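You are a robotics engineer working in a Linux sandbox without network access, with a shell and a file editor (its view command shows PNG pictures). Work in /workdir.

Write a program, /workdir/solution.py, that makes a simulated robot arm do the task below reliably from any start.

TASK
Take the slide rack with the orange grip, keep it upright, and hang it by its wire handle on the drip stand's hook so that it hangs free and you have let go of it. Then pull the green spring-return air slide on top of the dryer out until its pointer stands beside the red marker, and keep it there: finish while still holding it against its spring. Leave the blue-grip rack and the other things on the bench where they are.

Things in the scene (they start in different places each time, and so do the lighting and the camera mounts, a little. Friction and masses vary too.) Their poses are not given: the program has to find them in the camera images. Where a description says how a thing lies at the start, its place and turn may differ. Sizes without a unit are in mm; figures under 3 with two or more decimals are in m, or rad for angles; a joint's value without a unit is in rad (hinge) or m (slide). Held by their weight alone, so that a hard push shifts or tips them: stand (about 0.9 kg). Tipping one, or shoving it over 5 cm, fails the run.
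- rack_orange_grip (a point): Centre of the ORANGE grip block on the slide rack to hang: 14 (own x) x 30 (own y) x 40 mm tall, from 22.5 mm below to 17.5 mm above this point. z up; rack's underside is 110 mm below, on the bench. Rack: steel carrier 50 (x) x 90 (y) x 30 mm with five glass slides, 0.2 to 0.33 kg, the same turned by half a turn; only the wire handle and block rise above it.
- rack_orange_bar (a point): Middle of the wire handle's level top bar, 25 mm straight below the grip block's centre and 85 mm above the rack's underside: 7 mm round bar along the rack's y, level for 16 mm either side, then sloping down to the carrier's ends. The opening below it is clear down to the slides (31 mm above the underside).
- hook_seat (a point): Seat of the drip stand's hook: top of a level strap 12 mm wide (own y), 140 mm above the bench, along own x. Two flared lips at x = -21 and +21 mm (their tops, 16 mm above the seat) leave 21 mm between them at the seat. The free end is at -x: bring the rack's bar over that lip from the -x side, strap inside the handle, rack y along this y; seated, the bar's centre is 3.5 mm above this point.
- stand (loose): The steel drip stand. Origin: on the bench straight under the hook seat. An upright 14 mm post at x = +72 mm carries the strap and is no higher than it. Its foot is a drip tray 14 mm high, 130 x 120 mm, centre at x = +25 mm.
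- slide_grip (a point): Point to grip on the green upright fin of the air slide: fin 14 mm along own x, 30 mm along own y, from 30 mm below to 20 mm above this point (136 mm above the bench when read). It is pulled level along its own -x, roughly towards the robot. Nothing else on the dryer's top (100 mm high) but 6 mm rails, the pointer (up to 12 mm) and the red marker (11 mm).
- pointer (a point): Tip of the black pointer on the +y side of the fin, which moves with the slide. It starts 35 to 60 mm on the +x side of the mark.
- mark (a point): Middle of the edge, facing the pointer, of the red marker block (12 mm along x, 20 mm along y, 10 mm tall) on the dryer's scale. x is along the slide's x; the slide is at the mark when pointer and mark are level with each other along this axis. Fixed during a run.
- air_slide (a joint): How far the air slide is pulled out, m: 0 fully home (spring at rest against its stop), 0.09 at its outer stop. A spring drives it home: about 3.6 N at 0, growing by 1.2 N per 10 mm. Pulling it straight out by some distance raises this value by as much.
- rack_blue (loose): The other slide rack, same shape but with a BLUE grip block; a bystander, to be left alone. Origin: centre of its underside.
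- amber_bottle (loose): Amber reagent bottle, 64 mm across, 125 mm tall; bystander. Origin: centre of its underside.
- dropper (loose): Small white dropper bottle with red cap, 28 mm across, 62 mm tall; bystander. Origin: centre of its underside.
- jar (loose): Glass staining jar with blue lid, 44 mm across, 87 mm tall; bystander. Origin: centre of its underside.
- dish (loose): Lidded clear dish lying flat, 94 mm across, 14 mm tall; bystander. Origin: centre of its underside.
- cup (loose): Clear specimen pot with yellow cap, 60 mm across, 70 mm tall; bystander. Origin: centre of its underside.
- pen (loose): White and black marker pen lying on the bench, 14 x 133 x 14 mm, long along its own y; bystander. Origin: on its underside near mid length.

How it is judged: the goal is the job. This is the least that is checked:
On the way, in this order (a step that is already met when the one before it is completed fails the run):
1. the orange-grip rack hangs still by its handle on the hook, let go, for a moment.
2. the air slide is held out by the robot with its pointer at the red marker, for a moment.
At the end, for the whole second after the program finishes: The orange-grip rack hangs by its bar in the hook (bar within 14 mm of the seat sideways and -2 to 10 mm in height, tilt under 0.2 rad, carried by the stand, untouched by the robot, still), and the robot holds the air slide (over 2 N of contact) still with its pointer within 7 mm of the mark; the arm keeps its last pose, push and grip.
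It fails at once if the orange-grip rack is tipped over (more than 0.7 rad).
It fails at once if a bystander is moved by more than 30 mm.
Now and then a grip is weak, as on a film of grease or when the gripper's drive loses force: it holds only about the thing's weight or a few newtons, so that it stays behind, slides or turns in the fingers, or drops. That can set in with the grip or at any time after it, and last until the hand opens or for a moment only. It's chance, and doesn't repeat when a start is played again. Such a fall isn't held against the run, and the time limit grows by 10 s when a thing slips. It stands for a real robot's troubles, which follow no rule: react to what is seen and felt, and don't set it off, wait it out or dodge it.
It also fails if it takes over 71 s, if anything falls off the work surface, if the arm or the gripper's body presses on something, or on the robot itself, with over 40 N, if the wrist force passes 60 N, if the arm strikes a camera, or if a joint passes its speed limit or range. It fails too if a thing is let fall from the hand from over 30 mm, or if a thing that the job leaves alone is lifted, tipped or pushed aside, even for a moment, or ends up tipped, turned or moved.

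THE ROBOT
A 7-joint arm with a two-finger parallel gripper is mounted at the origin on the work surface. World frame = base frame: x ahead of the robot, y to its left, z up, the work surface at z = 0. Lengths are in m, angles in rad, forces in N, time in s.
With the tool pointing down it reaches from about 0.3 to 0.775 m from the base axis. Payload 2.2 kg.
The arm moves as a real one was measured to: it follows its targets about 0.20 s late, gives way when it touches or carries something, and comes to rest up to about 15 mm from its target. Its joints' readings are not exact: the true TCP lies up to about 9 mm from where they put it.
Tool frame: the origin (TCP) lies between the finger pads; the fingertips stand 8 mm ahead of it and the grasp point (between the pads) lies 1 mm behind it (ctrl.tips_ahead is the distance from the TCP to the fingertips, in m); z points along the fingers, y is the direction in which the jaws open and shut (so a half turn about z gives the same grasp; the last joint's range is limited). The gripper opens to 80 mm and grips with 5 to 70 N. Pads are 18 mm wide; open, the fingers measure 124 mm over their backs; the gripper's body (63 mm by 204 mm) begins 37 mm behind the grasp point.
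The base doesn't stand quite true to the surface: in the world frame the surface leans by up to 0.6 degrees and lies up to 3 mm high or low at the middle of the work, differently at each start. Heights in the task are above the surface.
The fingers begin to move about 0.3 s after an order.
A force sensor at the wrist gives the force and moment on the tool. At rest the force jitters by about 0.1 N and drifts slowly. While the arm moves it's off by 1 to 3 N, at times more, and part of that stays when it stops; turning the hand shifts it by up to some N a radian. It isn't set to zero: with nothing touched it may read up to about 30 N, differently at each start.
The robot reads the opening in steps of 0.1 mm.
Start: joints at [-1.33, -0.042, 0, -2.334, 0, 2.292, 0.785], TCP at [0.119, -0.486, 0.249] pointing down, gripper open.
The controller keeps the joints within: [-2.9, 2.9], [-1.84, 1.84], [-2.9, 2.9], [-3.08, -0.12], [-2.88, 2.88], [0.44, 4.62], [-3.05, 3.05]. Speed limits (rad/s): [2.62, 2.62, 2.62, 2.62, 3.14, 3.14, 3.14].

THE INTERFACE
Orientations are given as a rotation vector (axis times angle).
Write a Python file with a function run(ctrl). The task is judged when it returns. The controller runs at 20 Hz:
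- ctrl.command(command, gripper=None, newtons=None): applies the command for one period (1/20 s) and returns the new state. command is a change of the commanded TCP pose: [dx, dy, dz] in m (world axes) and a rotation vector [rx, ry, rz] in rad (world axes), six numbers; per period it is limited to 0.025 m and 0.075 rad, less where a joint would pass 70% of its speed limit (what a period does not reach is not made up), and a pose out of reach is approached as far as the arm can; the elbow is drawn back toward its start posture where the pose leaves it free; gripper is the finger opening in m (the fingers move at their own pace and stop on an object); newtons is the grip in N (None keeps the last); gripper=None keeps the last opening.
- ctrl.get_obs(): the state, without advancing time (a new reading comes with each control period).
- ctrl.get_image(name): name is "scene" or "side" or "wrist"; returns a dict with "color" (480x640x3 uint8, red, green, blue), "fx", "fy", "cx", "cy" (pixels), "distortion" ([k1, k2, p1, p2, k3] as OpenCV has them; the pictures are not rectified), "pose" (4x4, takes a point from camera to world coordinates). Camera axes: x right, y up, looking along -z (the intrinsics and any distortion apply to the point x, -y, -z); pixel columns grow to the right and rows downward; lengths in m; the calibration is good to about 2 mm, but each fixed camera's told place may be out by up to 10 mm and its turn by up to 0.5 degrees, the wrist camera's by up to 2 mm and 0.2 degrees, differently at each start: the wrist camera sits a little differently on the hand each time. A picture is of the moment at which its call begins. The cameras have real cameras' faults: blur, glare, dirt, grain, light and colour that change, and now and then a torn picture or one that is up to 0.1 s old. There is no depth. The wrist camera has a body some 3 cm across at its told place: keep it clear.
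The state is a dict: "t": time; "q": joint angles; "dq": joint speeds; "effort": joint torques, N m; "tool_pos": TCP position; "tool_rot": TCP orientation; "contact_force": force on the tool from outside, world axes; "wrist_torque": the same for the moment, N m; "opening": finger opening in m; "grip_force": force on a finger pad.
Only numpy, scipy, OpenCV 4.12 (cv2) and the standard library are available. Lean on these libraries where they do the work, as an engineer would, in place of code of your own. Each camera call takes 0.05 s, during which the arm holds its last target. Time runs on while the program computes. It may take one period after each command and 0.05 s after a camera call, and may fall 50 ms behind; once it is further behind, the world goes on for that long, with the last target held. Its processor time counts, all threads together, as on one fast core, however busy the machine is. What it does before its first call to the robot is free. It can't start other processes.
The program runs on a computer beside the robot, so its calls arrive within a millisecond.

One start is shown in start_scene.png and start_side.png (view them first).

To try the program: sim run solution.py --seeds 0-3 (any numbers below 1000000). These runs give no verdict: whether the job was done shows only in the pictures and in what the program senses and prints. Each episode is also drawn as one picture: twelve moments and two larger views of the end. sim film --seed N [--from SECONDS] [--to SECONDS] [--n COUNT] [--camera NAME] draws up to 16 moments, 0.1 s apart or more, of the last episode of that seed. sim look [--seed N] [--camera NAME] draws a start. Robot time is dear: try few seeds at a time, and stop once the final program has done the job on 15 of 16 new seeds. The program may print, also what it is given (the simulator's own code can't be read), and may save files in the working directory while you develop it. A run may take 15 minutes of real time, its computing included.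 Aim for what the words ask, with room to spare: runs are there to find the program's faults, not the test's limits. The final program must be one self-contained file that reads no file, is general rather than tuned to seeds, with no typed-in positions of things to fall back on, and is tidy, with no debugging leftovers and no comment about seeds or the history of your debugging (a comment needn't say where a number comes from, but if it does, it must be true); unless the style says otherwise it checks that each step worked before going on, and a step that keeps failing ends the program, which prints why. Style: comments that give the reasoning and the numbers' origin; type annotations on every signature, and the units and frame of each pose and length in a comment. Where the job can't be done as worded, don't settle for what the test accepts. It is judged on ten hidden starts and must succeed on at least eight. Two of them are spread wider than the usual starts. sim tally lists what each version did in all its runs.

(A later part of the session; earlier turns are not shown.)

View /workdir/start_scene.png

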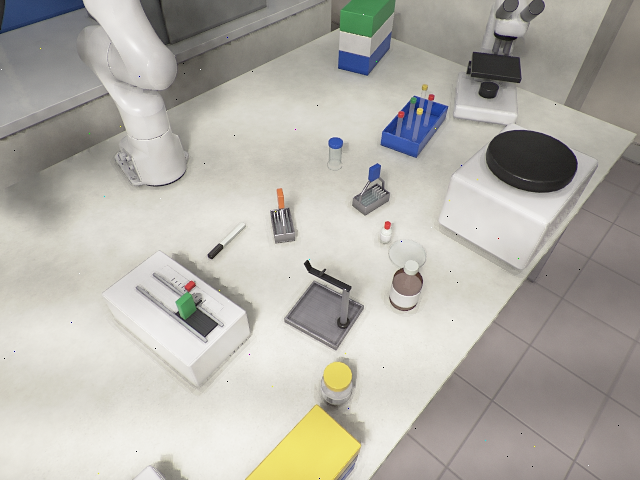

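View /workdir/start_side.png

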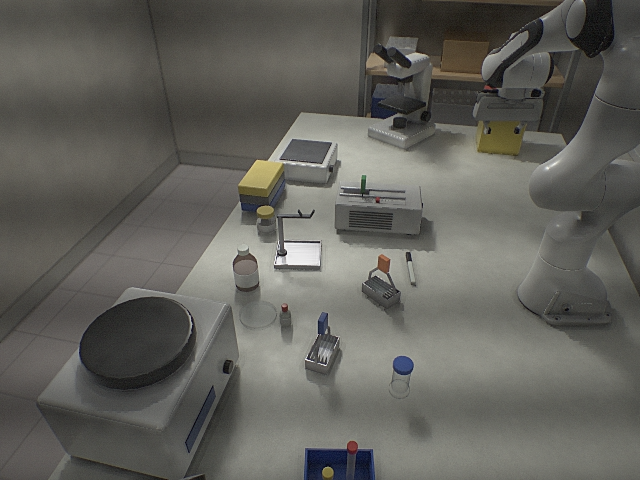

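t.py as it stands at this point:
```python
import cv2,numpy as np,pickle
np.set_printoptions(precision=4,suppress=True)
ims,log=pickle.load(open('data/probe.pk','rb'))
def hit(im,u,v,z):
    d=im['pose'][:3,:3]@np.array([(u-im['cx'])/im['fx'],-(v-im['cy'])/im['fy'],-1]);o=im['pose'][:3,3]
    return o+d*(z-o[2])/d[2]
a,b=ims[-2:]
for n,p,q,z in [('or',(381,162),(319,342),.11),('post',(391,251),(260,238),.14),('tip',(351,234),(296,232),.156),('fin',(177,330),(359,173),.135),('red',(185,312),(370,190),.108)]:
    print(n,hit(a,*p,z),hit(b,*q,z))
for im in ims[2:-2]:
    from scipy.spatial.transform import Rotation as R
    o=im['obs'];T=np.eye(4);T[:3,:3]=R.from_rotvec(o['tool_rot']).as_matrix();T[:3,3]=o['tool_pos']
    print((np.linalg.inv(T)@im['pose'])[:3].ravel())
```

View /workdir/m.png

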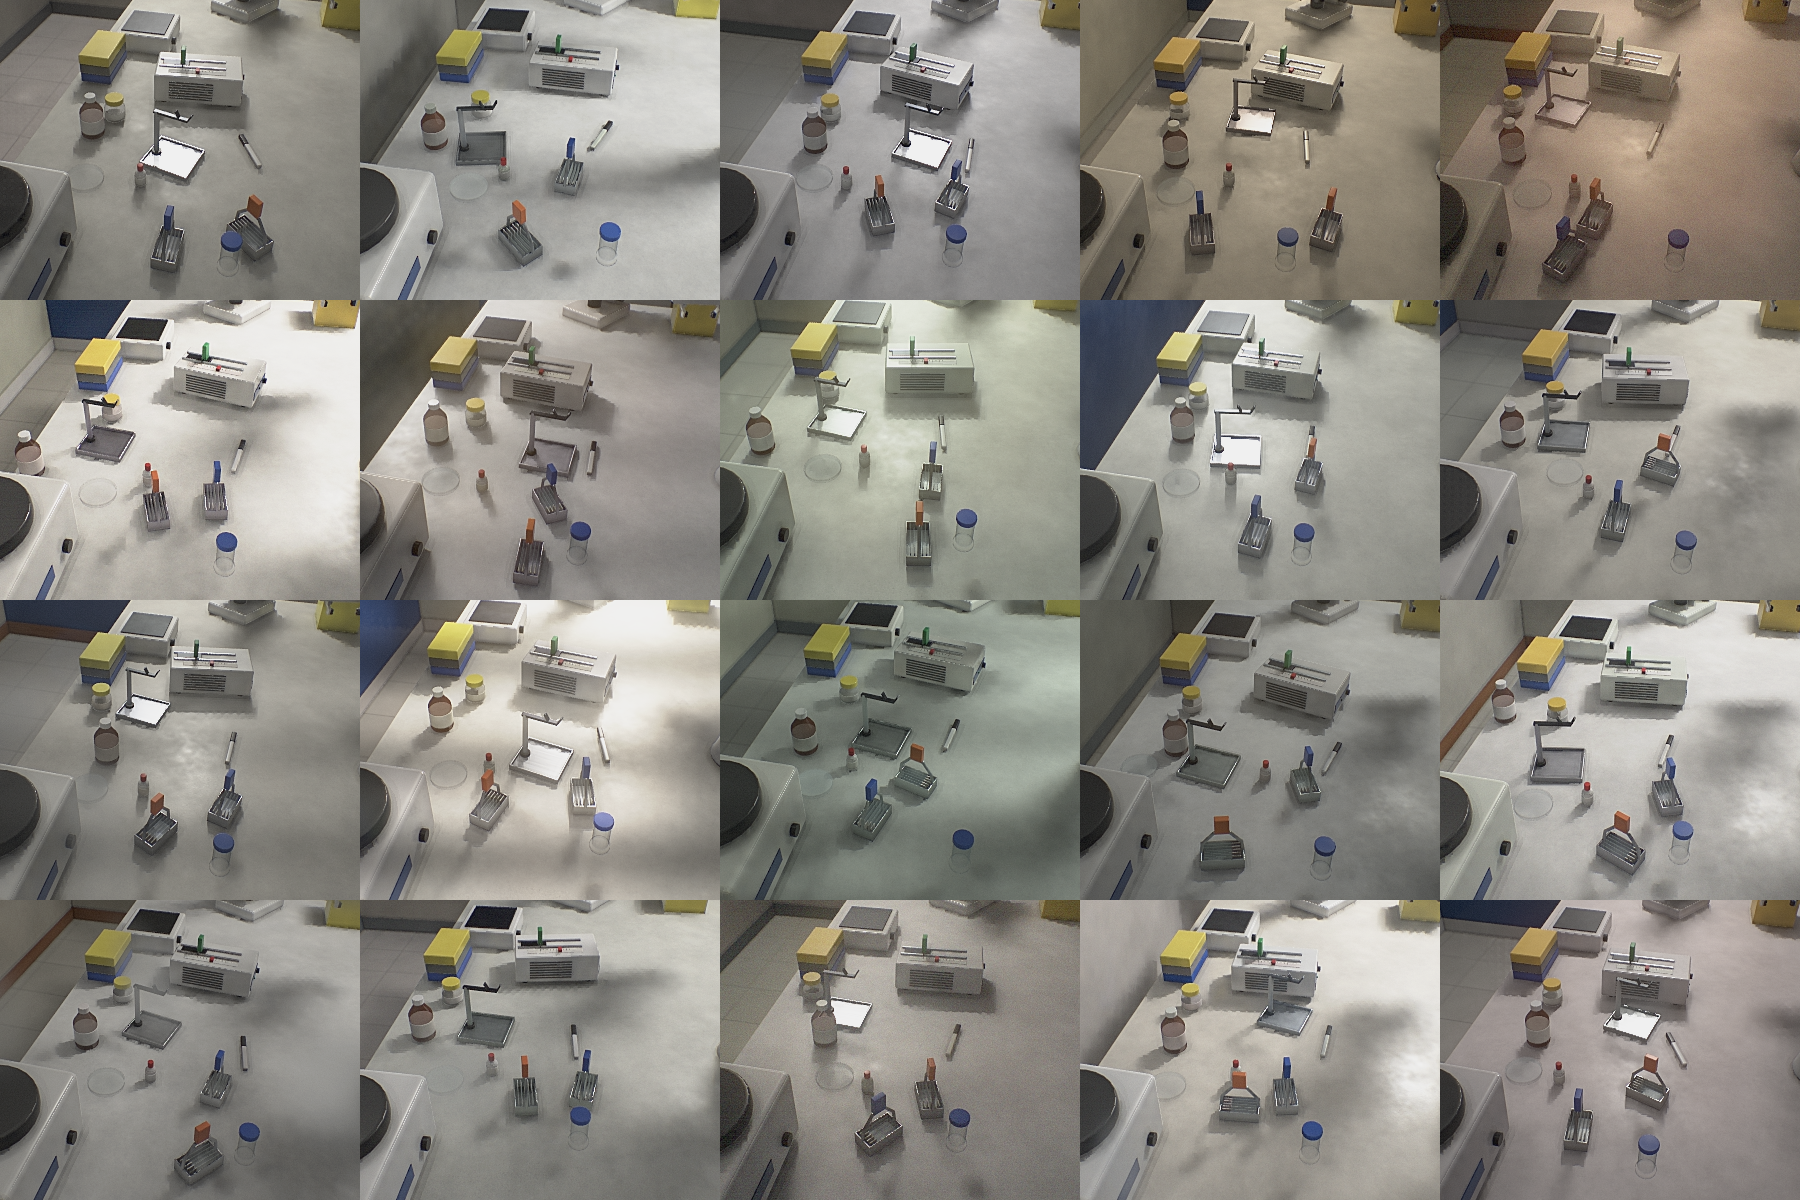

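```bash
cd /workdir; cat > t.py <<'E'
import cv2,numpy as np,pickle
np.set_printoptions(precision=1,suppress=True,linewidth=150)
ims,log=pickle.load(open('data/probe2.pk','rb'))
def crop(i,x,y,w,h,k): return cv2.resize(cv2.convertScaleAbs(ims[i]['color'][y:y+h,x:x+w,::-1],alpha=1.6),None,fx=k,fy=k,interpolation=cv2.INTER_CUBIC)
cv2.imwrite('m.png',np.vstack([crop(6,220,380,280,100,5),crop(5,240,210,280,100,5),crop(4,240,190,280,120,5)]))
for p,o in log[110:330:3]: print(round(o['t'],2),p*1000,(o['tool_pos']-p)*1000,o['contact_force'])
E
python3 t.py
```

View /workdir/m.png

```text
5.75 [ 520. -300.  190.] [-7.5  6.   0.6] [ 0.6 -6.5 -4.9]
5.9 [ 520. -300.  190.] [-6.3  4.8 -1.6] [ 0.2 -7.2 -4.5]
6.05 [ 520. -300.  190.] [-5.1  4.9 -0.7] [ 0.6 -7.4 -3.9]
6.2 [ 520. -300.  190.] [-4.6  4.9 -0.4] [ 0.2 -7.  -4.1]
6.35 [ 520. -300.  190.] [-4.8  4.7 -0.4] [ 0.1 -7.3 -4.5]
6.5 [ 520. -300.  190.] [-4.9  4.4 -0.5] [ 0.3 -7.3 -4.3]
6.65 [ 520. -300.  190.] [-5.   4.3 -0.5] [ 0.4 -7.2 -4.2]
6.85 [ 520.2 -299.6  190.1] [-5.2  3.8 -0.6] [ 0.4 -7.  -4.2]
7.0 [ 522.6 -294.1  191. ] [-7.4 -1.5 -1.5] [ 0.4 -7.3 -4.2]
7.15 [ 529.3 -278.6  193.5] [-12.3 -13.8  -4. ] [-0.1 -6.7 -4. ]
7.3 [ 541.1 -251.3  197.9] [-17.9 -30.4  -8.2] [-0.2 -9.5 -5. ]
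7.45 [ 557.6 -213.   204.1] [-22.  -46.5 -13.3] [ 0.7 -8.2 -2.6]
7.6 [ 577.8 -166.3  211.7] [-23.5 -56.9 -17.1] [-0.3 -8.2 -5. ]
7.75 [ 600. -115.  220.] [-24.6 -60.4 -18.4] [ -0.9 -10.1  -2.4]
7.9 [622.2 -63.7 228.3] [-26.8 -57.9 -16. ] [-0.4 -7.5 -3.8]
8.05 [642.4 -17.  235.9] [-29.6 -51.   -9.9] [-1.4 -5.2 -5.8]
8.2 [658.9  21.3 242.1] [-29.4 -41.1  -4.9] [ 0.3 -4.6 -5.2]
8.35 [670.7  48.6 246.5] [-25.9 -29.   -2.5] [-0.9 -6.4 -4.1]
8.5 [677.4  64.1 249. ] [-19.8 -15.9  -1.5] [ 0.5 -6.8 -4.7]
8.65 [679.8  69.6 249.9] [-13.   -3.7  -1. ] [-0.2 -6.7 -4.2]
8.8 [680.  70. 250.] [-7.7  2.8 -1.1] [ 0.3 -7.2 -4.3]
8.95 [680.  70. 250.] [-5.1  2.1 -1.6] [-0.1 -7.4 -4.6]
9.1 [680.  70. 250.] [-4.2  0.3 -1.8] [ 0.1 -7.9 -4.3]
9.25 [680.  70. 250.] [-3.8 -0.3 -1.8] [ 0.4 -7.4 -4. ]
9.4 [680.  70. 250.] [-3.6 -0.3 -1.9] [-0.  -7.3 -4.4]
9.55 [680.  70. 250.] [-3.5 -0.6 -2. ] [ 0.2 -7.2 -4. ]
9.7 [680.  70. 250.] [-3.3 -1.  -2.1] [ 0.3 -7.4 -3.8]
9.9 [680.   70.5 249.5] [-3.2 -2.  -1.7] [-0.2 -7.5 -4.1]
10.05 [680.   76.2 243.8] [-3.2 -7.6  3.8] [ 0.3 -7.5 -3.6]
10.2 [680.  89. 231.] [ -3.8 -17.3  14.1] [ 0.5 -7.8 -2.8]
10.35 [680.  105.6 214.4] [ -5.9 -23.7  21.8] [ 0.7 -8.7 -3.2]
10.5 [680.  120.2 199.8] [ -6.5 -21.5  21.4] [ 1.2 -7.8 -4.5]
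10.65 [680.  128.4 191.6] [ -7.1 -12.7  12.6] [ 0.5 -7.4 -5.1]
10.8 [680. 130. 190.] [-7.9 -3.8  1.8] [-0.6 -6.  -5. ]
10.95 [680. 130. 190.] [-7.7 -1.6 -2.2] [ 0.3 -6.9 -4.3]
11.1 [680. 130. 190.] [-6.5 -3.2 -1.3] [-0.  -7.5 -4. ]
11.25 [680. 130. 190.] [-5.7 -4.3 -0.7] [ 0.2 -7.6 -4.1]
11.4 [680. 130. 190.] [-5.7 -4.1 -0.7] [ 0.3 -7.7 -4.4]
11.55 [680. 130. 190.] [-5.8 -3.7 -0.9] [ 0.3 -7.7 -4.1]
11.7 [680. 130. 190.] [-5.8 -3.6 -0.9] [ 0.1 -7.8 -4.4]
11.9 [680. 130. 190.] [-5.8 -3.6 -0.9] [ 0.1 -7.6 -4.2]
12.05 [680.3 129.6 190.6] [-6.1 -3.2 -1.5] [ 0.2 -7.8 -4.3]
12.2 [681.6 128.2 192.8] [-7.  -2.2 -3.5] [ 0.1 -7.2 -4.1]
12.35 [684.1 125.3 197.2] [-8.  -0.8 -6.4] [ 0.7 -7.6 -4.8]
12.5 [687.9 121.1 203.8] [-8.5  0.9 -9.7] [-0.8 -7.1 -2.9]
12.65 [692.7 115.7 212.2] [ -8.8   2.3 -12.7] [ 0.6 -7.2 -3.4]
12.8 [698.1 109.6 221.7] [ -9.9   2.9 -14.2] [ 0.7 -7.6 -4.2]
12.95 [703.7 103.3 231.5] [-10.9   2.8 -13.7] [ 1.7 -6.6 -2.8]
13.1 [709.   97.4 240.7] [-11.5   2.2 -11.9] [ 0.1 -5.8 -3.8]
13.25 [713.5  92.3 248.6] [-11.2   1.   -9.8] [ 2.8 -5.8 -3.6]
13.4 [716.8  88.6 254.5] [-10.   -0.4  -7.6] [ 1.4 -7.9 -4.5]
13.55 [718.9  86.2 258.1] [-8.3 -1.9 -5.3] [ 1.4 -7.1 -3.4]
13.7 [719.8  85.2 259.7] [-6.4 -3.1 -3. ] [ 1.5 -7.9 -5.2]
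13.85 [720.  85. 260.] [-5.  -2.9 -1.6] [ 2.  -7.  -5.1]
14.0 [720.  85. 260.] [-4.2 -2.6 -1.4] [ 1.7 -7.6 -4.2]
14.15 [720.  85. 260.] [-3.9 -2.5 -1.6] [ 1.9 -7.6 -4.2]
14.3 [720.  85. 260.] [-3.9 -1.6 -1.8] [ 1.6 -7.5 -4.2]
14.45 [720.  85. 260.] [-3.9 -0.9 -1.9] [ 1.1 -7.3 -4.4]
14.6 [720.  85. 260.] [-3.8 -0.6 -2. ] [ 1.8 -7.3 -4.5]
14.75 [720.  85. 260.] [-3.8 -0.3 -2.1] [ 1.9 -7.7 -4.4]
14.95 [719.9  85.  259.9] [-3.7  0.4 -2.2] [ 1.4 -7.6 -4.3]
15.1 [716.5  83.8 256.5] [-0.3  1.8  1.1] [ 1.6 -8.  -4.1]
15.25 [705.9  80.3 245.9] [10.1  5.2 11. ] [ 1.8 -7.4 -4. ]
15.4 [690.  75. 230.] [22.2  7.8 18. ] [ 2.7 -7.6 -2.9]
15.55 [674.1  69.7 214.1] [30.   8.1 15. ] [ 1.3 -7.2 -4. ]
15.7 [663.5  66.2 203.5] [27.6  6.1  6.3] [ 1.1 -8.8 -5.8]
15.85 [660.1  65.  200.1] [17.8  3.2 -3. ] [ 1.1 -7.9 -4.5]
16.0 [660.  65. 200.] [ 9.4  1.8 -7.1] [ 1.7 -8.5 -4.3]
16.15 [660.  65. 200.] [ 6.   1.9 -5.9] [ 1.6 -7.7 -4.2]
16.3 [660.  65. 200.] [ 4.9  2.1 -4.4] [ 1.7 -7.2 -4.2]
16.45 [660.  65. 200.] [ 4.5  2.1 -4.3] [ 1.8 -7.6 -4.2]
16.6 [660.  65. 200.] [ 4.4  1.9 -4.6] [ 1.7 -7.6 -4.3]
16.75 [660.  65. 200.] [ 4.4  1.9 -4.7] [ 1.4 -7.5 -3.9]
16.9 [660.  65. 200.] [ 4.4  1.9 -4.7] [ 1.7 -7.6 -4.1]
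```

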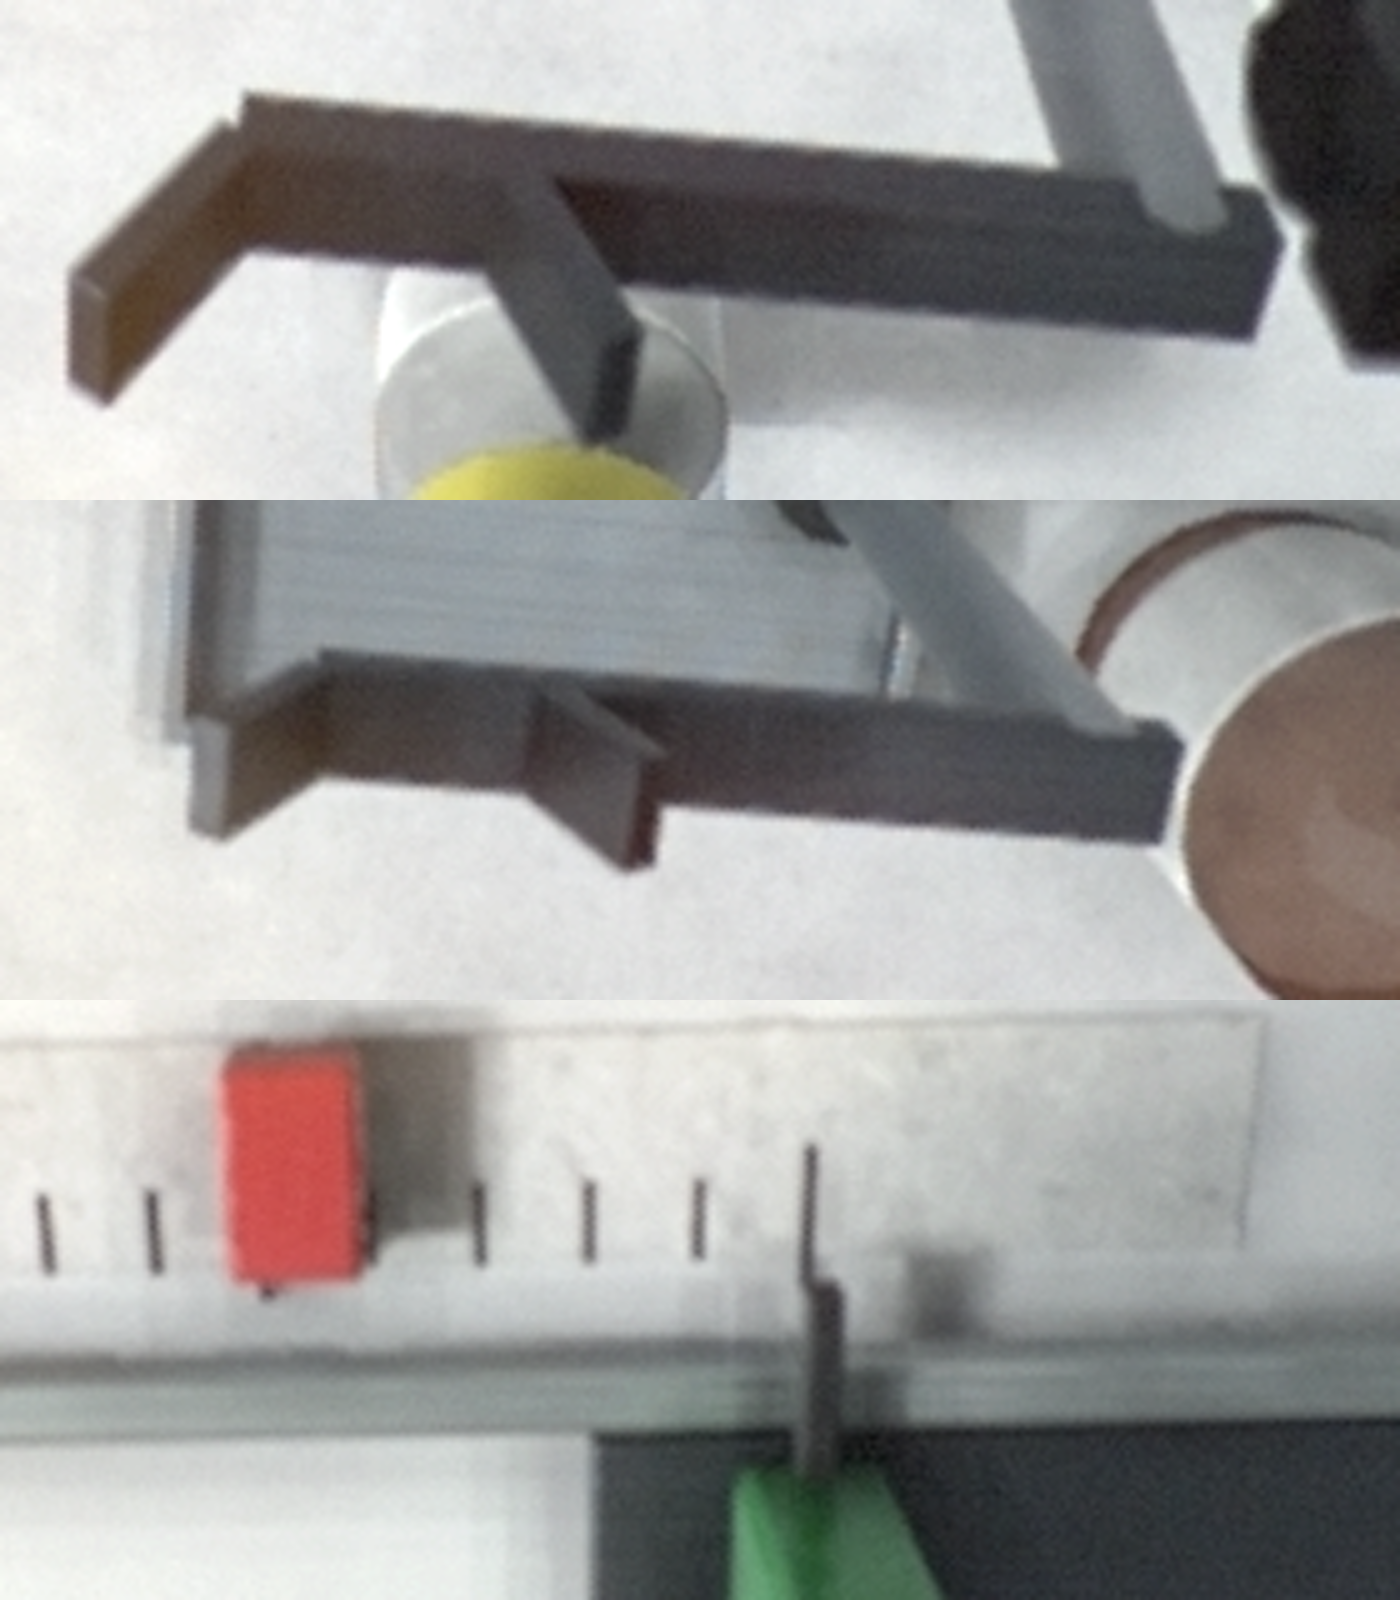

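```bash
cd /workdir; cat > t.py <<'E'
import cv2,numpy as np,pickle
np.set_printoptions(precision=1,suppress=True,linewidth=150)
ims,log=pickle.load(open('data/probe2.pk','rb'))
def ray(im,u,v):
    K=np.array([[im['fx'],0,im['cx']],[0,im['fy'],im['cy']],[0,0,1]])
    x,y=cv2.undistortPoints(np.array([[[u,v]]],float),K,im['distortion'])[0,0]
    d=im['pose'][:3,:3]@[x,-y,-1];return im['pose'][:3,3],d/np.linalg.norm(d)
def tri(rs):
    A=[np.eye(3)-np.outer(d,d) for o,d in rs];p=np.linalg.solve(sum(A),sum(a@o for a,(o,d) in zip(A,rs)))
    return p,np.linalg.norm(A[0]@(p-rs[0][0]))
a=[(245,93),(1255,341),(1284,238),(1262,190),(105,405),(70,380),(70,265),(588,445),(630,432),(247,250),(487,268)]
b=[(320,150),(1163,343),(1183,243),(1165,222),(220,340),(190,328),(190,215),(625,370),(655,362),(320,277),(525,292)]
P=[tri([ray(ims[6],220+p[0]/5-.4,380+p[1]/5-.4),ray(ims[5],240+q[0]/5-.4,210+q[1]/5-.4)]) for p,q in zip(a,b)]
s=(P[-1][0]+P[-2][0])/2;d=P[1][0]-P[-2][0];y=np.arctan2(d[1],d[0]);R=cv2.Rodrigues(np.array([0,0,y]))[0]
print(s*1000,y)
for p,e in P: print(R.T@(p-s)*1000,round(e*1000,1))
for n,p,q in [('ptr',(378,254),(405,246.5)),('rail',(172,275),(126,273)),('rail',(182,333),(143,348)),('rail',(487,268),(551,264)),('red',(301,240),(298.5,225)),('fin',(386,345),(419,378))]:
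    print(n,tri([ray(ims[3],*p),ray(ims[4],*q)])[0]*1000)
E
python3 t.py
```

```text
[677.2  58.  143.6] 0.2135703803115884
[-12.3  12.   -6.6] 0.7
[81.1  0.1  1.3] 0.1
[81.2 11.4 -0.1] 0.0
[81.1 11.5 -5.3] 0.1
[-20.4   0.7  17.1] 0.5
[-23.6   0.7  15.2] 0.6
[-24.2  12.3  13.8] 0.5
[19.7  0.6 17.2] 0.6
[23.   1.1 16. ] 0.4
[-11.    0.1   0.1] 0.5
[11.  -0.1 -0.1] 0.6
ptr [ 547.3 -284.1  116.3]
rail [ 419.6 -287.1  115.2]
rail [ 414.2 -332.2  111.4]
rail [ 619.5 -305.1  105. ]
red [ 504.  -261.8  139.3]
fin [ 545.  -322.5  154.7]
```

```bash
cd /workdir; cat > vision.py <<'E'
"""Hang the orange-grip slide rack on the drip stand, then hold the air slide at its marker.

The fixed cameras only say roughly where things are (their told poses are out by a centimetre
or so). Everything that is touched is measured again from close by with the wrist camera,
which shares the hand's own position error, so that this error drops out.

Units: m, rad, N and s unless a comment says pixels. Positions are in the world frame unless a
comment names another. A "pose" is [x, y, z, yaw] of an upright thing in the world frame.
"""
from __future__ import annotations

from collections import deque
from dataclasses import dataclass
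from itertools import product
from typing import Any, Callable, Sequence

import cv2
import numpy as np
from scipy.ndimage import map_coordinates
from scipy.optimize import least_squares
from scipy.spatial.transform import Rotation

cv2.setNumThreads(1)  # The time of all threads is counted, so more of them gain nothing.

Array = np.ndarray


class StepFailed(Exception):
    """A step did not have the effect it should have had; the text says why."""


@dataclass(frozen=True)
class Block:
    """An upright box of one colour."""
    name: str
    size: tuple[float, float, float]  # m, along its own x, y, z
    height: float                     # m, its centre above the bench at the start
    hues: tuple[float, float]         # degrees, after white balance; read from pictures


# Sizes and heights are the task's. The fin spans 106 to 156 mm, the marker 101 to 111 mm.
GRIP = Block("orange grip", (0.014, 0.030, 0.040), 0.1075, (9, 33))
FIN = Block("green fin", (0.014, 0.030, 0.050), 0.131, (95, 165))
MARKER = Block("red marker", (0.012, 0.020, 0.010), 0.106, (-22, 12))

# The stand, from the task: m, in the stand's frame.
SEAT_HEIGHT = 0.140
TRAY_HEIGHT = 0.014
TRAY_CENTRE_X = 0.025
TRAY_SIZE = (0.130, 0.120)
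# Corners of the strap and its two lips: m, in the seat's frame. The task gives the 12 mm width
# and the lips' places; the outlines (x, z in mm) were triangulated from wrist pictures.
HOOK_PARTS = [np.array([(x, y, z) for x, z in outline for y in (-6, 6)]) / 1000 for outline in (
    [(-12, 0), (81, 0), (81, -6), (-12, -6)],
    [(-11, 0), (-20, 17), (-23.5, 15), (-14.5, -2)],
    [(11, 0), (20, 17), (23.5, 15), (14.5, -2)])]

REACH = (0.25, 0.85)  # m from the base axis: the arm's 0.3 to 0.775, with room for camera error


# ---------------------------------------------------------------------------------- geometry

def turn(yaw: float) -> Array:
    """Matrix of a turn by yaw about the vertical."""
    c, s = np.cos(yaw), np.sin(yaw)
    return np.array([[c, -s, 0], [s, c, 0], [0, 0, 1]])


def to_world(pose: Array, points: Array | Sequence[float]) -> Array:
    """Points (m) in the frame of pose, as world points."""
    return np.asarray(points) @ turn(pose[3]).T + pose[:3]


def to_local(pose: Array, points: Array) -> Array:
    """World points (m), in the frame of pose."""
    return (points - pose[:3]) @ turn(pose[3])


def nearest_half_turn(yaw: float, wanted: float) -> float:
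    """Of the yaws that differ from yaw by half turns, the one nearest to wanted."""
    return wanted + (yaw - wanted + np.pi / 2) % np.pi - np.pi / 2


def in_reach(points: Array) -> Array:
    """Which world points (m) lie ahead of the robot and within its reach."""
    radius = np.hypot(points[..., 0], points[..., 1])
    return (points[..., 0] > 0) & (radius > REACH[0]) & (radius < REACH[1])


# ------------------------------------------------------------------------------------ vision

class View:
    """An undistorted, white-balanced picture and the pinhole camera that took it."""

    def __init__(self, shots: Sequence[dict[str, Any]]) -> None:
        """Takes one shot, or three from one place: their median drops a torn or stale one."""
        shot = shots[len(shots) // 2]
        colour = shot["color"]
        if len(shots) == 3:
            first, last = shots[0]["color"], shots[2]["color"]
            colour = np.clip(colour, np.minimum(first, last), np.maximum(first, last))
        lens = np.array([[shot["fx"], 0, shot["cx"]], [0, shot["fy"], shot["cy"]], [0, 0, 1]])
        pose = np.asarray(shot["pose"])
        self.focal: float = shot["fx"]    # pixels
        self.origin: Array = pose[:3, 3]  # m, world
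        self.matrix: Array = lens @ (pose[:3, :3] * [1, -1, -1]).T  # world direction -> pixel
        maps = cv2.initUndistortRectifyMap(lens, np.asarray(shot["distortion"]), None, lens,
                                           colour.shape[1::-1], cv2.CV_32FC1)
        rgb = cv2.remap(colour, *maps, cv2.INTER_LINEAR, borderMode=cv2.BORDER_REPLICATE)
        rgb = rgb.astype(np.float32) + 1
        # Most of any picture is grey bench, so its median tint is that of the light.
        sample = rgb[::8, ::8].reshape(-1, 3)
        rgb /= np.median(sample / sample.mean(axis=1, keepdims=True), axis=0)
        self.hsv: Array = cv2.cvtColor(cv2.GaussianBlur(rgb, (0, 0), 0.7), cv2.COLOR_RGB2HSV)
        # In the logarithm an edge is as strong in shadow as in full light.
        self.shade: Array = np.log(cv2.cvtColor(rgb, cv2.COLOR_RGB2GRAY) + 10)

    def project(self, points: Array) -> Array:
        """Pixels (column, row) of world points (m)."""
        image = (points - self.origin) @ self.matrix.T
        return image[..., :2] / image[..., 2:]

    def point_at(self, pixel: Array, height: float) -> Array:
        """World point (m) seen at pixel, given its world z."""
        ray = np.linalg.solve(self.matrix, [pixel[0], pixel[1], 1])
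        return self.origin + ray * (height - self.origin[2]) / ray[2]

    def top_down(self, pose: Array, cells: int, step: float) -> Array:
        """Shade of the level plane through pose, out to cells of step (m) on each side of it.

        Columns run along the pose's x, rows along its y.
        """
        corner = to_world(pose, [-cells * step, -cells * step, 0]) - self.origin
        homography = self.matrix @ np.column_stack([turn(pose[3])[:, :2] * step, corner])
        return cv2.warpPerspective(self.shade, homography, (2 * cells + 1,) * 2,
                                   flags=cv2.INTER_LINEAR | cv2.WARP_INVERSE_MAP,
                                   borderMode=cv2.BORDER_REPLICATE)


@dataclass
class Blob:
    """A patch of a block's colour in a picture."""
    view: View
    outline: Array     # pixels
    centre: Array      # m, world, if the block is at the height it was sought at
    saturation: float


def corners(block: Block) -> Array:
    """The block's eight corners: m, in its own frame, about its centre."""
    return np.array(list(product((-0.5, 0.5), repeat=3))) * block.size


def find_blobs(view: View, block: Block, height: float) -> list[Blob]:
    """Patches that have the colour and about the size of block, its centre at world z height."""
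    hue, saturation, value = cv2.split(view.hsv)
    hue[hue > 300] -= 360
    # Glare can wash out most of a colour, so the bar for saturation is low. The outline is
    # drawn where the colour has fallen to half its strength: blur does not shift that line.
    coloured = (hue > block.hues[0]) & (hue < block.hues[1]) & (saturation > 0.2) & (value > 30)
    chroma = saturation * value * coloured
    mask = (chroma > 0.5 * cv2.dilate(chroma, np.ones((7, 7)))).astype(np.uint8)
    blobs = []
    for contour in cv2.findContours(mask, cv2.RETR_LIST, cv2.CHAIN_APPROX_NONE)[0]:
        if len(contour) < 6:
            continue
        outline = contour[:, 0].astype(float)
        centre = view.point_at(outline.mean(axis=0), height)
        if not in_reach(centre):
            continue
        hull = cv2.convexHull(view.project(centre + corners(block)).astype(np.float32))
        area = cv2.contourArea(contour) + len(contour) / 2
        # Wide bounds: the block's turn is not known yet, and part of it may be hidden.
        if 0.25 < area / cv2.contourArea(hull) < 3:
            left, top, width, rows = cv2.boundingRect(contour)
            box = np.s_[top:top + rows, left:left + width]
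            blobs.append(Blob(view, outline, centre, np.median(saturation[box][mask[box] > 0])))
    return blobs


def rough_places(views: Sequence[View], block: Block) -> list[Array]:
    """Where the two fixed cameras suggest the block's centre is (m, world), likeliest first.

    They agree on the place only for a thing that is at the block's height. What just one of
    them sees comes last: the other may be blinded by dirt or by the arm.
    """
    first, second = (find_blobs(view, block, block.height) for view in views)
    ranked = [(blob.saturation - 1, blob.centre) for blob in first + second]
    for a, b in product(first, second):
        gap = np.linalg.norm(a.centre - b.centre)
        if gap < 0.05:  # Each camera may be out by 10 mm and 0.5 degrees, seen at a slant.
            ranked.append((a.saturation + b.saturation - 5 * gap, (a.centre + b.centre) / 2))
    places: list[Array] = []
    for _, place in sorted(ranked, key=lambda entry: -entry[0]):
        if all(np.linalg.norm(place - other) > 0.03 for other in places):
            places.append(place)
    return places


def blob_near(view: View, block: Block, place: Array, radius: float) -> Blob:
    """The block's patch within radius (m) of place (m, world)."""
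    blobs = [blob for blob in find_blobs(view, block, place[2])
             if np.linalg.norm(blob.centre - place) < radius]
    if not blobs:
        raise StepFailed(f"the {block.name} is not seen where it should be")
    return max(blobs, key=lambda blob: blob.saturation)


# Outlines are compared by how far they extend in each of these picture directions.
DIRECTIONS = np.array([turn(angle)[:2, 0] for angle in np.arange(48) * np.pi / 24]).T


def outline_misfit(blob: Blob, points: Array) -> Array:
    """By how many pixels the convex hull of world points (m) exceeds the blob, per direction."""
    extent = blob.outline @ DIRECTIONS
    outermost = blob.outline[extent.argmax(axis=0)]
    rows, columns = blob.view.shade.shape
    uncut = np.all((outermost > 2) & (outermost < [columns - 3, rows - 3]), axis=1)
    return ((blob.view.project(points) @ DIRECTIONS).max(axis=0) - extent.max(axis=0))[uncut]


def fit_block(blobs: Sequence[Blob], block: Block, yaws: Sequence[float]) -> Array:
    """Pose of the block's centre that best explains its outlines, starting from each of yaws."""
    model = corners(block)

    def misfit(guess: Array) -> Array:
        # guess is the pose and a margin (pixels) for rounded corners and colour bleeding.
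        points = to_world(guess, model)
        return np.concatenate([outline_misfit(blob, points) - guess[4] for blob in blobs]
                              + [guess[4:]])

    best = min((least_squares(misfit, [*blobs[-1].centre, yaw, 0], loss="soft_l1", max_nfev=30,
                              x_scale=[0.001, 0.001, 0.001, 0.05, 1]) for yaw in yaws),
               key=lambda fit: fit.cost)
    DBG('block', block.name, best.x, np.abs(best.fun).mean())
    if np.abs(best.fun).mean() > 2.5:
        raise StepFailed(f"what is seen does not have the shape of the upright {block.name}")
    return best.x[:4]


def stand_likeness(view: View, centre: Array, yaw: float, cells: int, step: float) -> Array:
    """For each cell of a top-down grid about centre (m, world x, y): is a stand of this yaw there?

    The steel tray may look anything from black to white, so only its four straight edges are
    counted. The strap is a dark band. Each is sought in the level plane at its own height.
    """
    def shifted(image: Array, x: float, y: float) -> Array:
        return cv2.warpAffine(image, np.float32([[1, 0, -x / step], [0, 1, -y / step]]),
                              image.shape)

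    def odd(length: float) -> int:
        return int(length / step) | 1

    tray = view.top_down(np.array([*centre, TRAY_HEIGHT, yaw]), cells, step)
    across_x = np.abs(cv2.Sobel(tray, cv2.CV_32F, 1, 0))
    across_y = np.abs(cv2.Sobel(tray, cv2.CV_32F, 0, 1))
    # +1 for a clear edge across x, -1 for one across y; 0.4 is Sobel's answer to a 10 % step.
    edge = (across_x - across_y) / (across_x + across_y + 0.4)
    rim = np.ones((odd(0.006),) * 2)
    ends, sides = (np.sqrt(cv2.dilate(line, rim).clip(0)) for line in (
        cv2.blur(edge, (1, odd(TRAY_SIZE[1]))), cv2.blur(-edge, (odd(TRAY_SIZE[0]), 1))))
    outline = sum(shifted(ends, TRAY_CENTRE_X + sign * (TRAY_SIZE[0] / 2 - 0.002), 0)
                  + shifted(sides, TRAY_CENTRE_X, sign * (TRAY_SIZE[1] / 2 - 0.002))
                  for sign in (-1, 1)) / 4

    strap = view.top_down(np.array([*centre, SEAT_HEIGHT - 0.002, yaw]), cells, step)
    strap = cv2.blur(strap, (1, odd(0.006)))
    darker = np.minimum(shifted(strap, 0, 0.013), shifted(strap, 0, -0.013)) - strap
    start, end = HOOK_PARTS[0][:, 0].min(), HOOK_PARTS[0][:, 0].max()
    band = cv2.blur(np.tanh(darker.clip(0) / 0.4), (odd(end - start), 1))
    return outline ** 2 + 0.5 * shifted(band, (start + end) / 2, 0)


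def search_stand(views: Sequence[View], centre: Array, radius: float, yaws: Array,
                 step: float, slack: float) -> Array:
    """Likeliest pose of the seat within radius (m) of centre (m, world x, y).

    step (m) is the grid's; the views may disagree on the place by slack (m) either way.
    """
    cells = int((radius + TRAY_CENTRE_X + TRAY_SIZE[0] / 2) / step)
    rows, columns = np.mgrid[-cells:cells + 1, -cells:cells + 1] * step
    inside = np.hypot(rows, columns) < radius
    spread = np.ones((2 * round(slack / step) + 1,) * 2)
    found = []
    for yaw in yaws:
        maps = [stand_likeness(view, centre, yaw, cells, step) for view in views]
        # Spreading each map lets the views agree; the blur then picks the plateau's middle.
        total = cv2.blur(sum(cv2.dilate(image, spread) for image in maps), (3, 3)) * inside
        peak = np.unravel_index(total.argmax(), total.shape)
        place = to_world(np.array([*centre, SEAT_HEIGHT, yaw]), [columns[peak], rows[peak], 0])
        found.append((total[peak], np.append(place, yaw)))
    DBG('stand', max(found, key=lambda entry: entry[0]))
    return max(found, key=lambda entry: entry[0])[1]


def hook_outline(view: View, seat: Array) -> tuple[Array, Array]:
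    """Points (m, seat frame) on the hook's silhouette, and their outward normals in the picture."""
    pixels = [view.project(to_world(seat, part)).astype(np.float32) for part in HOOK_PARTS]
    rings = [cv2.convexHull(part, returnPoints=False)[:, 0] for part in pixels]
    points, normals = [], []
    for index, (part, ring) in enumerate(zip(HOOK_PARTS, rings)):
        others = [pixels[other][rings[other]] for other in range(len(rings)) if other != index]
        for a, b in zip(ring, np.roll(ring, -1)):
            along = pixels[index][b] - pixels[index][a]
            # Capped, so that the long sides do not drown the short ones, which fix x.
            count = min(int(np.linalg.norm(part[b] - part[a]) / 0.001), 30)
            samples = np.linspace(part[a], part[b], count)[1:-1]
            for point, pixel in zip(samples, view.project(to_world(seat, samples))):
                if all(cv2.pointPolygonTest(other, tuple(pixel), True) < -1 for other in others):
                    points.append(point)
                    normals.append(np.array([along[1], -along[0]]) / np.linalg.norm(along))
    return np.array(points), np.array(normals)


def fit_hook(views: Sequence[View], seat: Array) -> Array:
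    """Refines the seat's pose by drawing the hook's silhouette onto the edges in the views."""
    def misfit(pose: Array, matches: list[tuple[View, Array, Array, Array]]) -> Array:
        return np.concatenate([((view.project(to_world(pose, points)) - edges) * normals).sum(1)
                               for view, points, normals, edges in matches])

    for span in (14, 10, 6, 4):  # pixels searched on each side of the silhouette
        offsets = np.arange(-span, span + 0.1, 0.5)
        matches = []
        for view in views:
            points, normals = hook_outline(view, seat)
            pixels = view.project(to_world(seat, points))
            lines = pixels[:, None] + offsets[:, None] * normals[:, None]
            shade = map_coordinates(cv2.GaussianBlur(view.shade, (0, 0), 1),
                                    [lines[..., 1], lines[..., 0]], order=1, mode="nearest")
            # The hook is darker than what lies behind it, unless it mirrors a lamp.
            rise = np.gradient(shade, axis=1)
            strength = np.maximum(rise, -0.4 * rise) * np.exp(-0.5 * (offsets / span) ** 2)
            edges = pixels + offsets[strength.argmax(axis=1), None] * normals
            matches.append((view, points, normals, edges))
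        fit = least_squares(misfit, seat, args=(matches,), loss="cauchy", f_scale=span / 5,
                            x_scale=[0.001, 0.001, 0.001, 0.02])
        seat = fit.x
    DBG('hook', seat, np.mean(np.abs(fit.fun) < 1.5))
    if np.mean(np.abs(fit.fun) < 1.5) < 0.6 or abs(seat[2] - SEAT_HEIGHT) > 0.02:
        raise StepFailed("what is seen does not have the shape of the hook")
    return seat


def rail_yaw(view: View, fin: Array) -> float:
    """Yaw of the dryer's rails, which are far longer than the fin and so tell it better.

    At the right yaw their edges stay sharp when the top-down picture is averaged along x.
    """
    def sharpness(yaw: float) -> float:
        foot = np.array([fin[0], fin[1], fin[2] - FIN.size[2] / 2, yaw])
        strip = view.top_down(foot, 100, 0.001)[65:136, :160]  # y +-35 mm, x -100 to 60 mm
        return float(np.sum(np.diff(strip.mean(axis=1)) ** 2))

    return max(fin[3] + np.arange(-0.25, 0.25, 0.004), key=sharpness)
E
cat > t1.py <<'E'
import builtins,pickle,time,numpy as np,cv2
np.set_printoptions(precision=3,suppress=True,linewidth=170)
builtins.DBG=print
from vision import *
def drawstand(im,v,s):
    for p in HOOK_PARTS: cv2.polylines(im,[cv2.convexHull((v.project(to_world(s,p))*16).astype(np.int32))],True,(0,0,255),1,cv2.LINE_AA,4)
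    cv2.polylines(im,[(v.project(to_world(s,[[-.04,-.06,-.126],[.09,-.06,-.126],[.09,.06,-.126],[-.04,.06,-.126]]))*16).astype(np.int32)],True,(0,255,0),1,cv2.LINE_AA,4)
if __name__=='__main__':
  I=[]
  for s in range(20):
    ims=pickle.load(open(f'data/fix{s}.pk','rb'));t=time.time()
    V=[View(ims[0::2]),View(ims[1::2])]
    P=[rough_places(V,b) for b in (GRIP,FIN,MARKER)];t1=time.time()
    st=search_stand(V,np.array([.55,0]),.4,np.arange(-1.5,1.51,.075),.003,.012)
    print(s,[(len(p),p[0][:2] if p else 0) for p in P],round(t1-t,2),round(time.time()-t1,2))
    im=ims[0]['color'][...,::-1].copy();drawstand(im,V[0],st)
    for p,c in zip(P,[(0,128,255),(0,255,0),(0,0,255)]):
        for i,q in enumerate(p): cv2.circle(im,tuple(V[0].project(q).astype(int)),14 if i==0 else 6,c)
    I.append(im[110:410,110:470])
  cv2.imwrite('m.png',np.vstack([np.hstack(I[i:i+5]) for i in range(0,20,5)]))
  ims,_=pickle.load(open('data/probe2.pk','rb'));W=[View([i]) for i in ims]
  for ix in ([5,6],[7,8],[5],[7],[8],[5,7]):
    t=time.time();vs=[W[i] for i in ix]
    fit_hook(vs,search_stand(vs,np.array([.67,.075]),.04,.25+np.arange(-.2,.21,.025),.0015,.003));print(ix,time.time()-t)
  for ix in ([9],[10],[9,10],[9,10,11]):
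    t=time.time();fit_block([blob_near(W[i],GRIP,np.array([.53,.366,.1075]),.05) for i in ix],GRIP,np.arange(4)*np.pi/4);print(time.time()-t)
  for ix in ([3],[4],[3,4]):
    f=fit_block([blob_near(W[i],FIN,np.array([.54,-.304,.131]),.05) for i in ix],FIN,[0]);print(rail_yaw(W[ix[-1]],f))
    f[3]=rail_yaw(W[ix[-1]],f)
    m=fit_block([blob_near(W[i],MARKER,np.array([.5,-.26,.106]),.05) for i in ix],MARKER,[0]);print(to_local(f,m[:3])*1000)
E
python3 t1.py
```

View /workdir/m.png

```text
stand (np.float32(1.9125984), array([ 0.517,  0.084,  0.14 , -0.225]))
0 [(2, array([0.333, 0.303])), (1, array([ 0.583, -0.238])), (5, array([0.408, 0.582]))] 0.05 0.63
stand (np.float32(2.0268297), array([0.664, 0.066, 0.14 , 0.225]))
1 [(3, array([0.531, 0.366])), (1, array([ 0.544, -0.308])), (5, array([0.42 , 0.567]))] 0.04 0.53
stand (np.float32(2.0142193), array([ 0.463,  0.038,  0.14 , -0.225]))
2 [(3, array([0.546, 0.289])), (1, array([ 0.572, -0.273])), (5, array([0.42 , 0.578]))] 0.03 0.52
stand (np.float32(1.8398379), array([ 0.55 , -0.123,  0.14 , -0.   ]))
3 [(2, array([0.337, 0.261])), (1, array([ 0.519, -0.316])), (8, array([0.421, 0.561]))] 0.03 0.54
stand (np.float32(1.8192859), array([ 0.669, -0.11 ,  0.14 , -0.225]))
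4 [(4, array([0.531, 0.281])), (1, array([ 0.558, -0.318])), (8, array([0.41 , 0.574]))] 0.03 0.55
stand (np.float32(1.9218392), array([ 0.708,  0.024,  0.14 , -0.075]))
5 [(1, array([0.551, 0.253])), (1, array([ 0.514, -0.318])), (5, array([0.415, 0.565]))] 0.03 0.47
stand (np.float32(1.8540531), array([ 0.464,  0.021,  0.14 , -0.075]))
6 [(3, array([0.484, 0.372])), (1, array([ 0.611, -0.289])), (5, array([0.416, 0.573]))] 0.03 0.58
stand (np.float32(1.9037211), array([ 0.682, -0.011,  0.14 , -0.15 ]))
7 [(1, array([0.431, 0.366])), (1, array([ 0.533, -0.25 ])), (5, array([0.414, 0.576]))] 0.03 0.58
stand (np.float32(2.0385041), array([0.588, 0.03 , 0.14 , 0.15 ]))
8 [(2, array([0.412, 0.103])), (1, array([ 0.602, -0.322])), (5, array([0.427, 0.552]))] 0.03 0.55
stand (np.float32(1.8237926), array([0.675, 0.034, 0.14 , 0.15 ]))
9 [(2, array([0.429, 0.12 ])), (1, array([ 0.579, -0.227])), (6, array([0.415, 0.579]))] 0.03 0.64
stand (np.float32(1.9931483), array([ 0.658, -0.11 ,  0.14 , -0.15 ]))
10 [(2, array([0.543, 0.336])), (1, array([ 0.564, -0.321])), (6, array([0.419, 0.58 ]))] 0.04 0.62
stand (np.float32(1.9476577), array([ 0.479,  0.106,  0.14 , -0.225]))
11 [(4, array([0.596, 0.288])), (1, array([ 0.518, -0.273])), (6, array([0.419, 0.558]))] 0.04 0.59
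stand (np.float32(1.7771006), array([ 0.579,  0.032,  0.14 , -0.15 ]))
12 [(3, array([0.491, 0.186])), (1, array([ 0.551, -0.339])), (5, array([ 0.523, -0.289]))] 0.03 0.57
stand (np.float32(1.7586288), array([ 0.619,  0.112,  0.14 , -0.075]))
13 [(3, array([0.548, 0.383])), (1, array([ 0.515, -0.269])), (5, array([0.417, 0.566]))] 0.03 0.53
stand (np.float32(2.0017662), array([0.66 , 0.098, 0.14 , 0.15 ]))
14 [(1, array([0.477, 0.353])), (1, array([ 0.575, -0.287])), (6, array([0.415, 0.573]))] 0.03 0.54
stand (np.float32(1.6244187), array([ 0.617, -0.018,  0.14 , -0.225]))
15 [(1, array([0.439, 0.387])), (1, array([ 0.565, -0.33 ])), (6, array([0.417, 0.571]))] 0.03 0.55
stand (np.float32(1.9394479), array([ 0.657, -0.014,  0.14 , -0.075]))
16 [(2, array([0.538, 0.225])), (1, array([ 0.584, -0.364])), (5, array([0.425, 0.565]))] 0.03 0.5
stand (np.float32(1.7508516), array([ 0.694, -0.08 ,  0.14 , -0.075]))
17 [(1, array([0.444, 0.21 ])), (1, array([ 0.537, -0.309])), (5, array([0.416, 0.566]))] 0.03 0.53
stand (np.float32(1.5344304), array([ 0.473, -0.093,  0.14 , -0.225]))
18 [(2, array([0.553, 0.275])), (1, array([ 0.609, -0.281])), (7, array([0.423, 0.573]))] 0.03 0.54
stand (np.float32(1.6478052), array([ 0.48 , -0.079,  0.14 , -0.225]))
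19 [(2, array([0.425, 0.186])), (1, array([ 0.532, -0.274])), (8, array([0.414, 0.571]))] 0.03 0.55
stand (np.float32(1.8596134), array([0.676, 0.059, 0.14 , 0.2  ]))
hook [0.675 0.064 0.144 0.2  ] 0.8263888888888888
[5, 6] 0.09134984016418457
stand (np.float32(2.1105943), array([0.672, 0.065, 0.14 , 0.2  ]))
hook [0.674 0.066 0.143 0.206] 0.8244274809160306
[7, 8] 0.09666800498962402
stand (np.float32(0.8135327), array([0.677, 0.058, 0.14 , 0.2  ]))
hook [0.676 0.064 0.143 0.204] 0.9632352941176471
[5] 0.050487518310546875
stand (np.float32(1.0664073), array([0.672, 0.063, 0.14 , 0.2  ]))
hook [0.673 0.064 0.141 0.203] 1.0
[7] 0.04792976379394531
stand (np.float32(1.0571404), array([0.673, 0.063, 0.14 , 0.225]))
hook [0.674 0.066 0.142 0.207] 0.8955223880597015
[8] 0.05572509765625
stand (np.float32(1.8754714), array([0.676, 0.061, 0.14 , 0.2  ]))
hook [0.676 0.066 0.147 0.206] 0.8075471698113208
[5, 7] 0.09598064422607422
block orange grip [ 0.531  0.36   0.086  0.826 -1.24 ] 0.4759090579265046
0.03672051429748535
block orange grip [ 0.532  0.362  0.1    0.82  -1.754] 0.6354843530835392
0.037451982498168945
block orange grip [0.537 0.367 0.112 0.82  2.72 ] 1.519713044346625
0.041950225830078125
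block orange grip [0.538 0.368 0.113 3.951 2.966] 1.416200943078192
0.04521536827087402
block green fin [ 0.547 -0.331  0.119 -0.049  0.336] 0.6080576523513992
-0.06264319854257391
block red marker [ 0.496 -0.296  0.051 -0.054 -1.104] 0.3595868062354168
[-52.954  32.155 -67.71 ]
block green fin [ 0.547 -0.326  0.125 -0.056  0.335] 0.588966564807977
-0.058244582225430185
block red marker [ 0.498 -0.282  0.078 -0.045 -0.947] 0.42474435666456384
[-52.073  41.073 -47.12 ]
block green fin [ 0.546 -0.324  0.128 -0.063  1.54 ] 0.8573577888314489
-0.061084755323065926
block red marker [ 0.501 -0.27   0.113 -0.038  3.116] 1.1908349612958922
[-48.375  50.721 -14.882]
```

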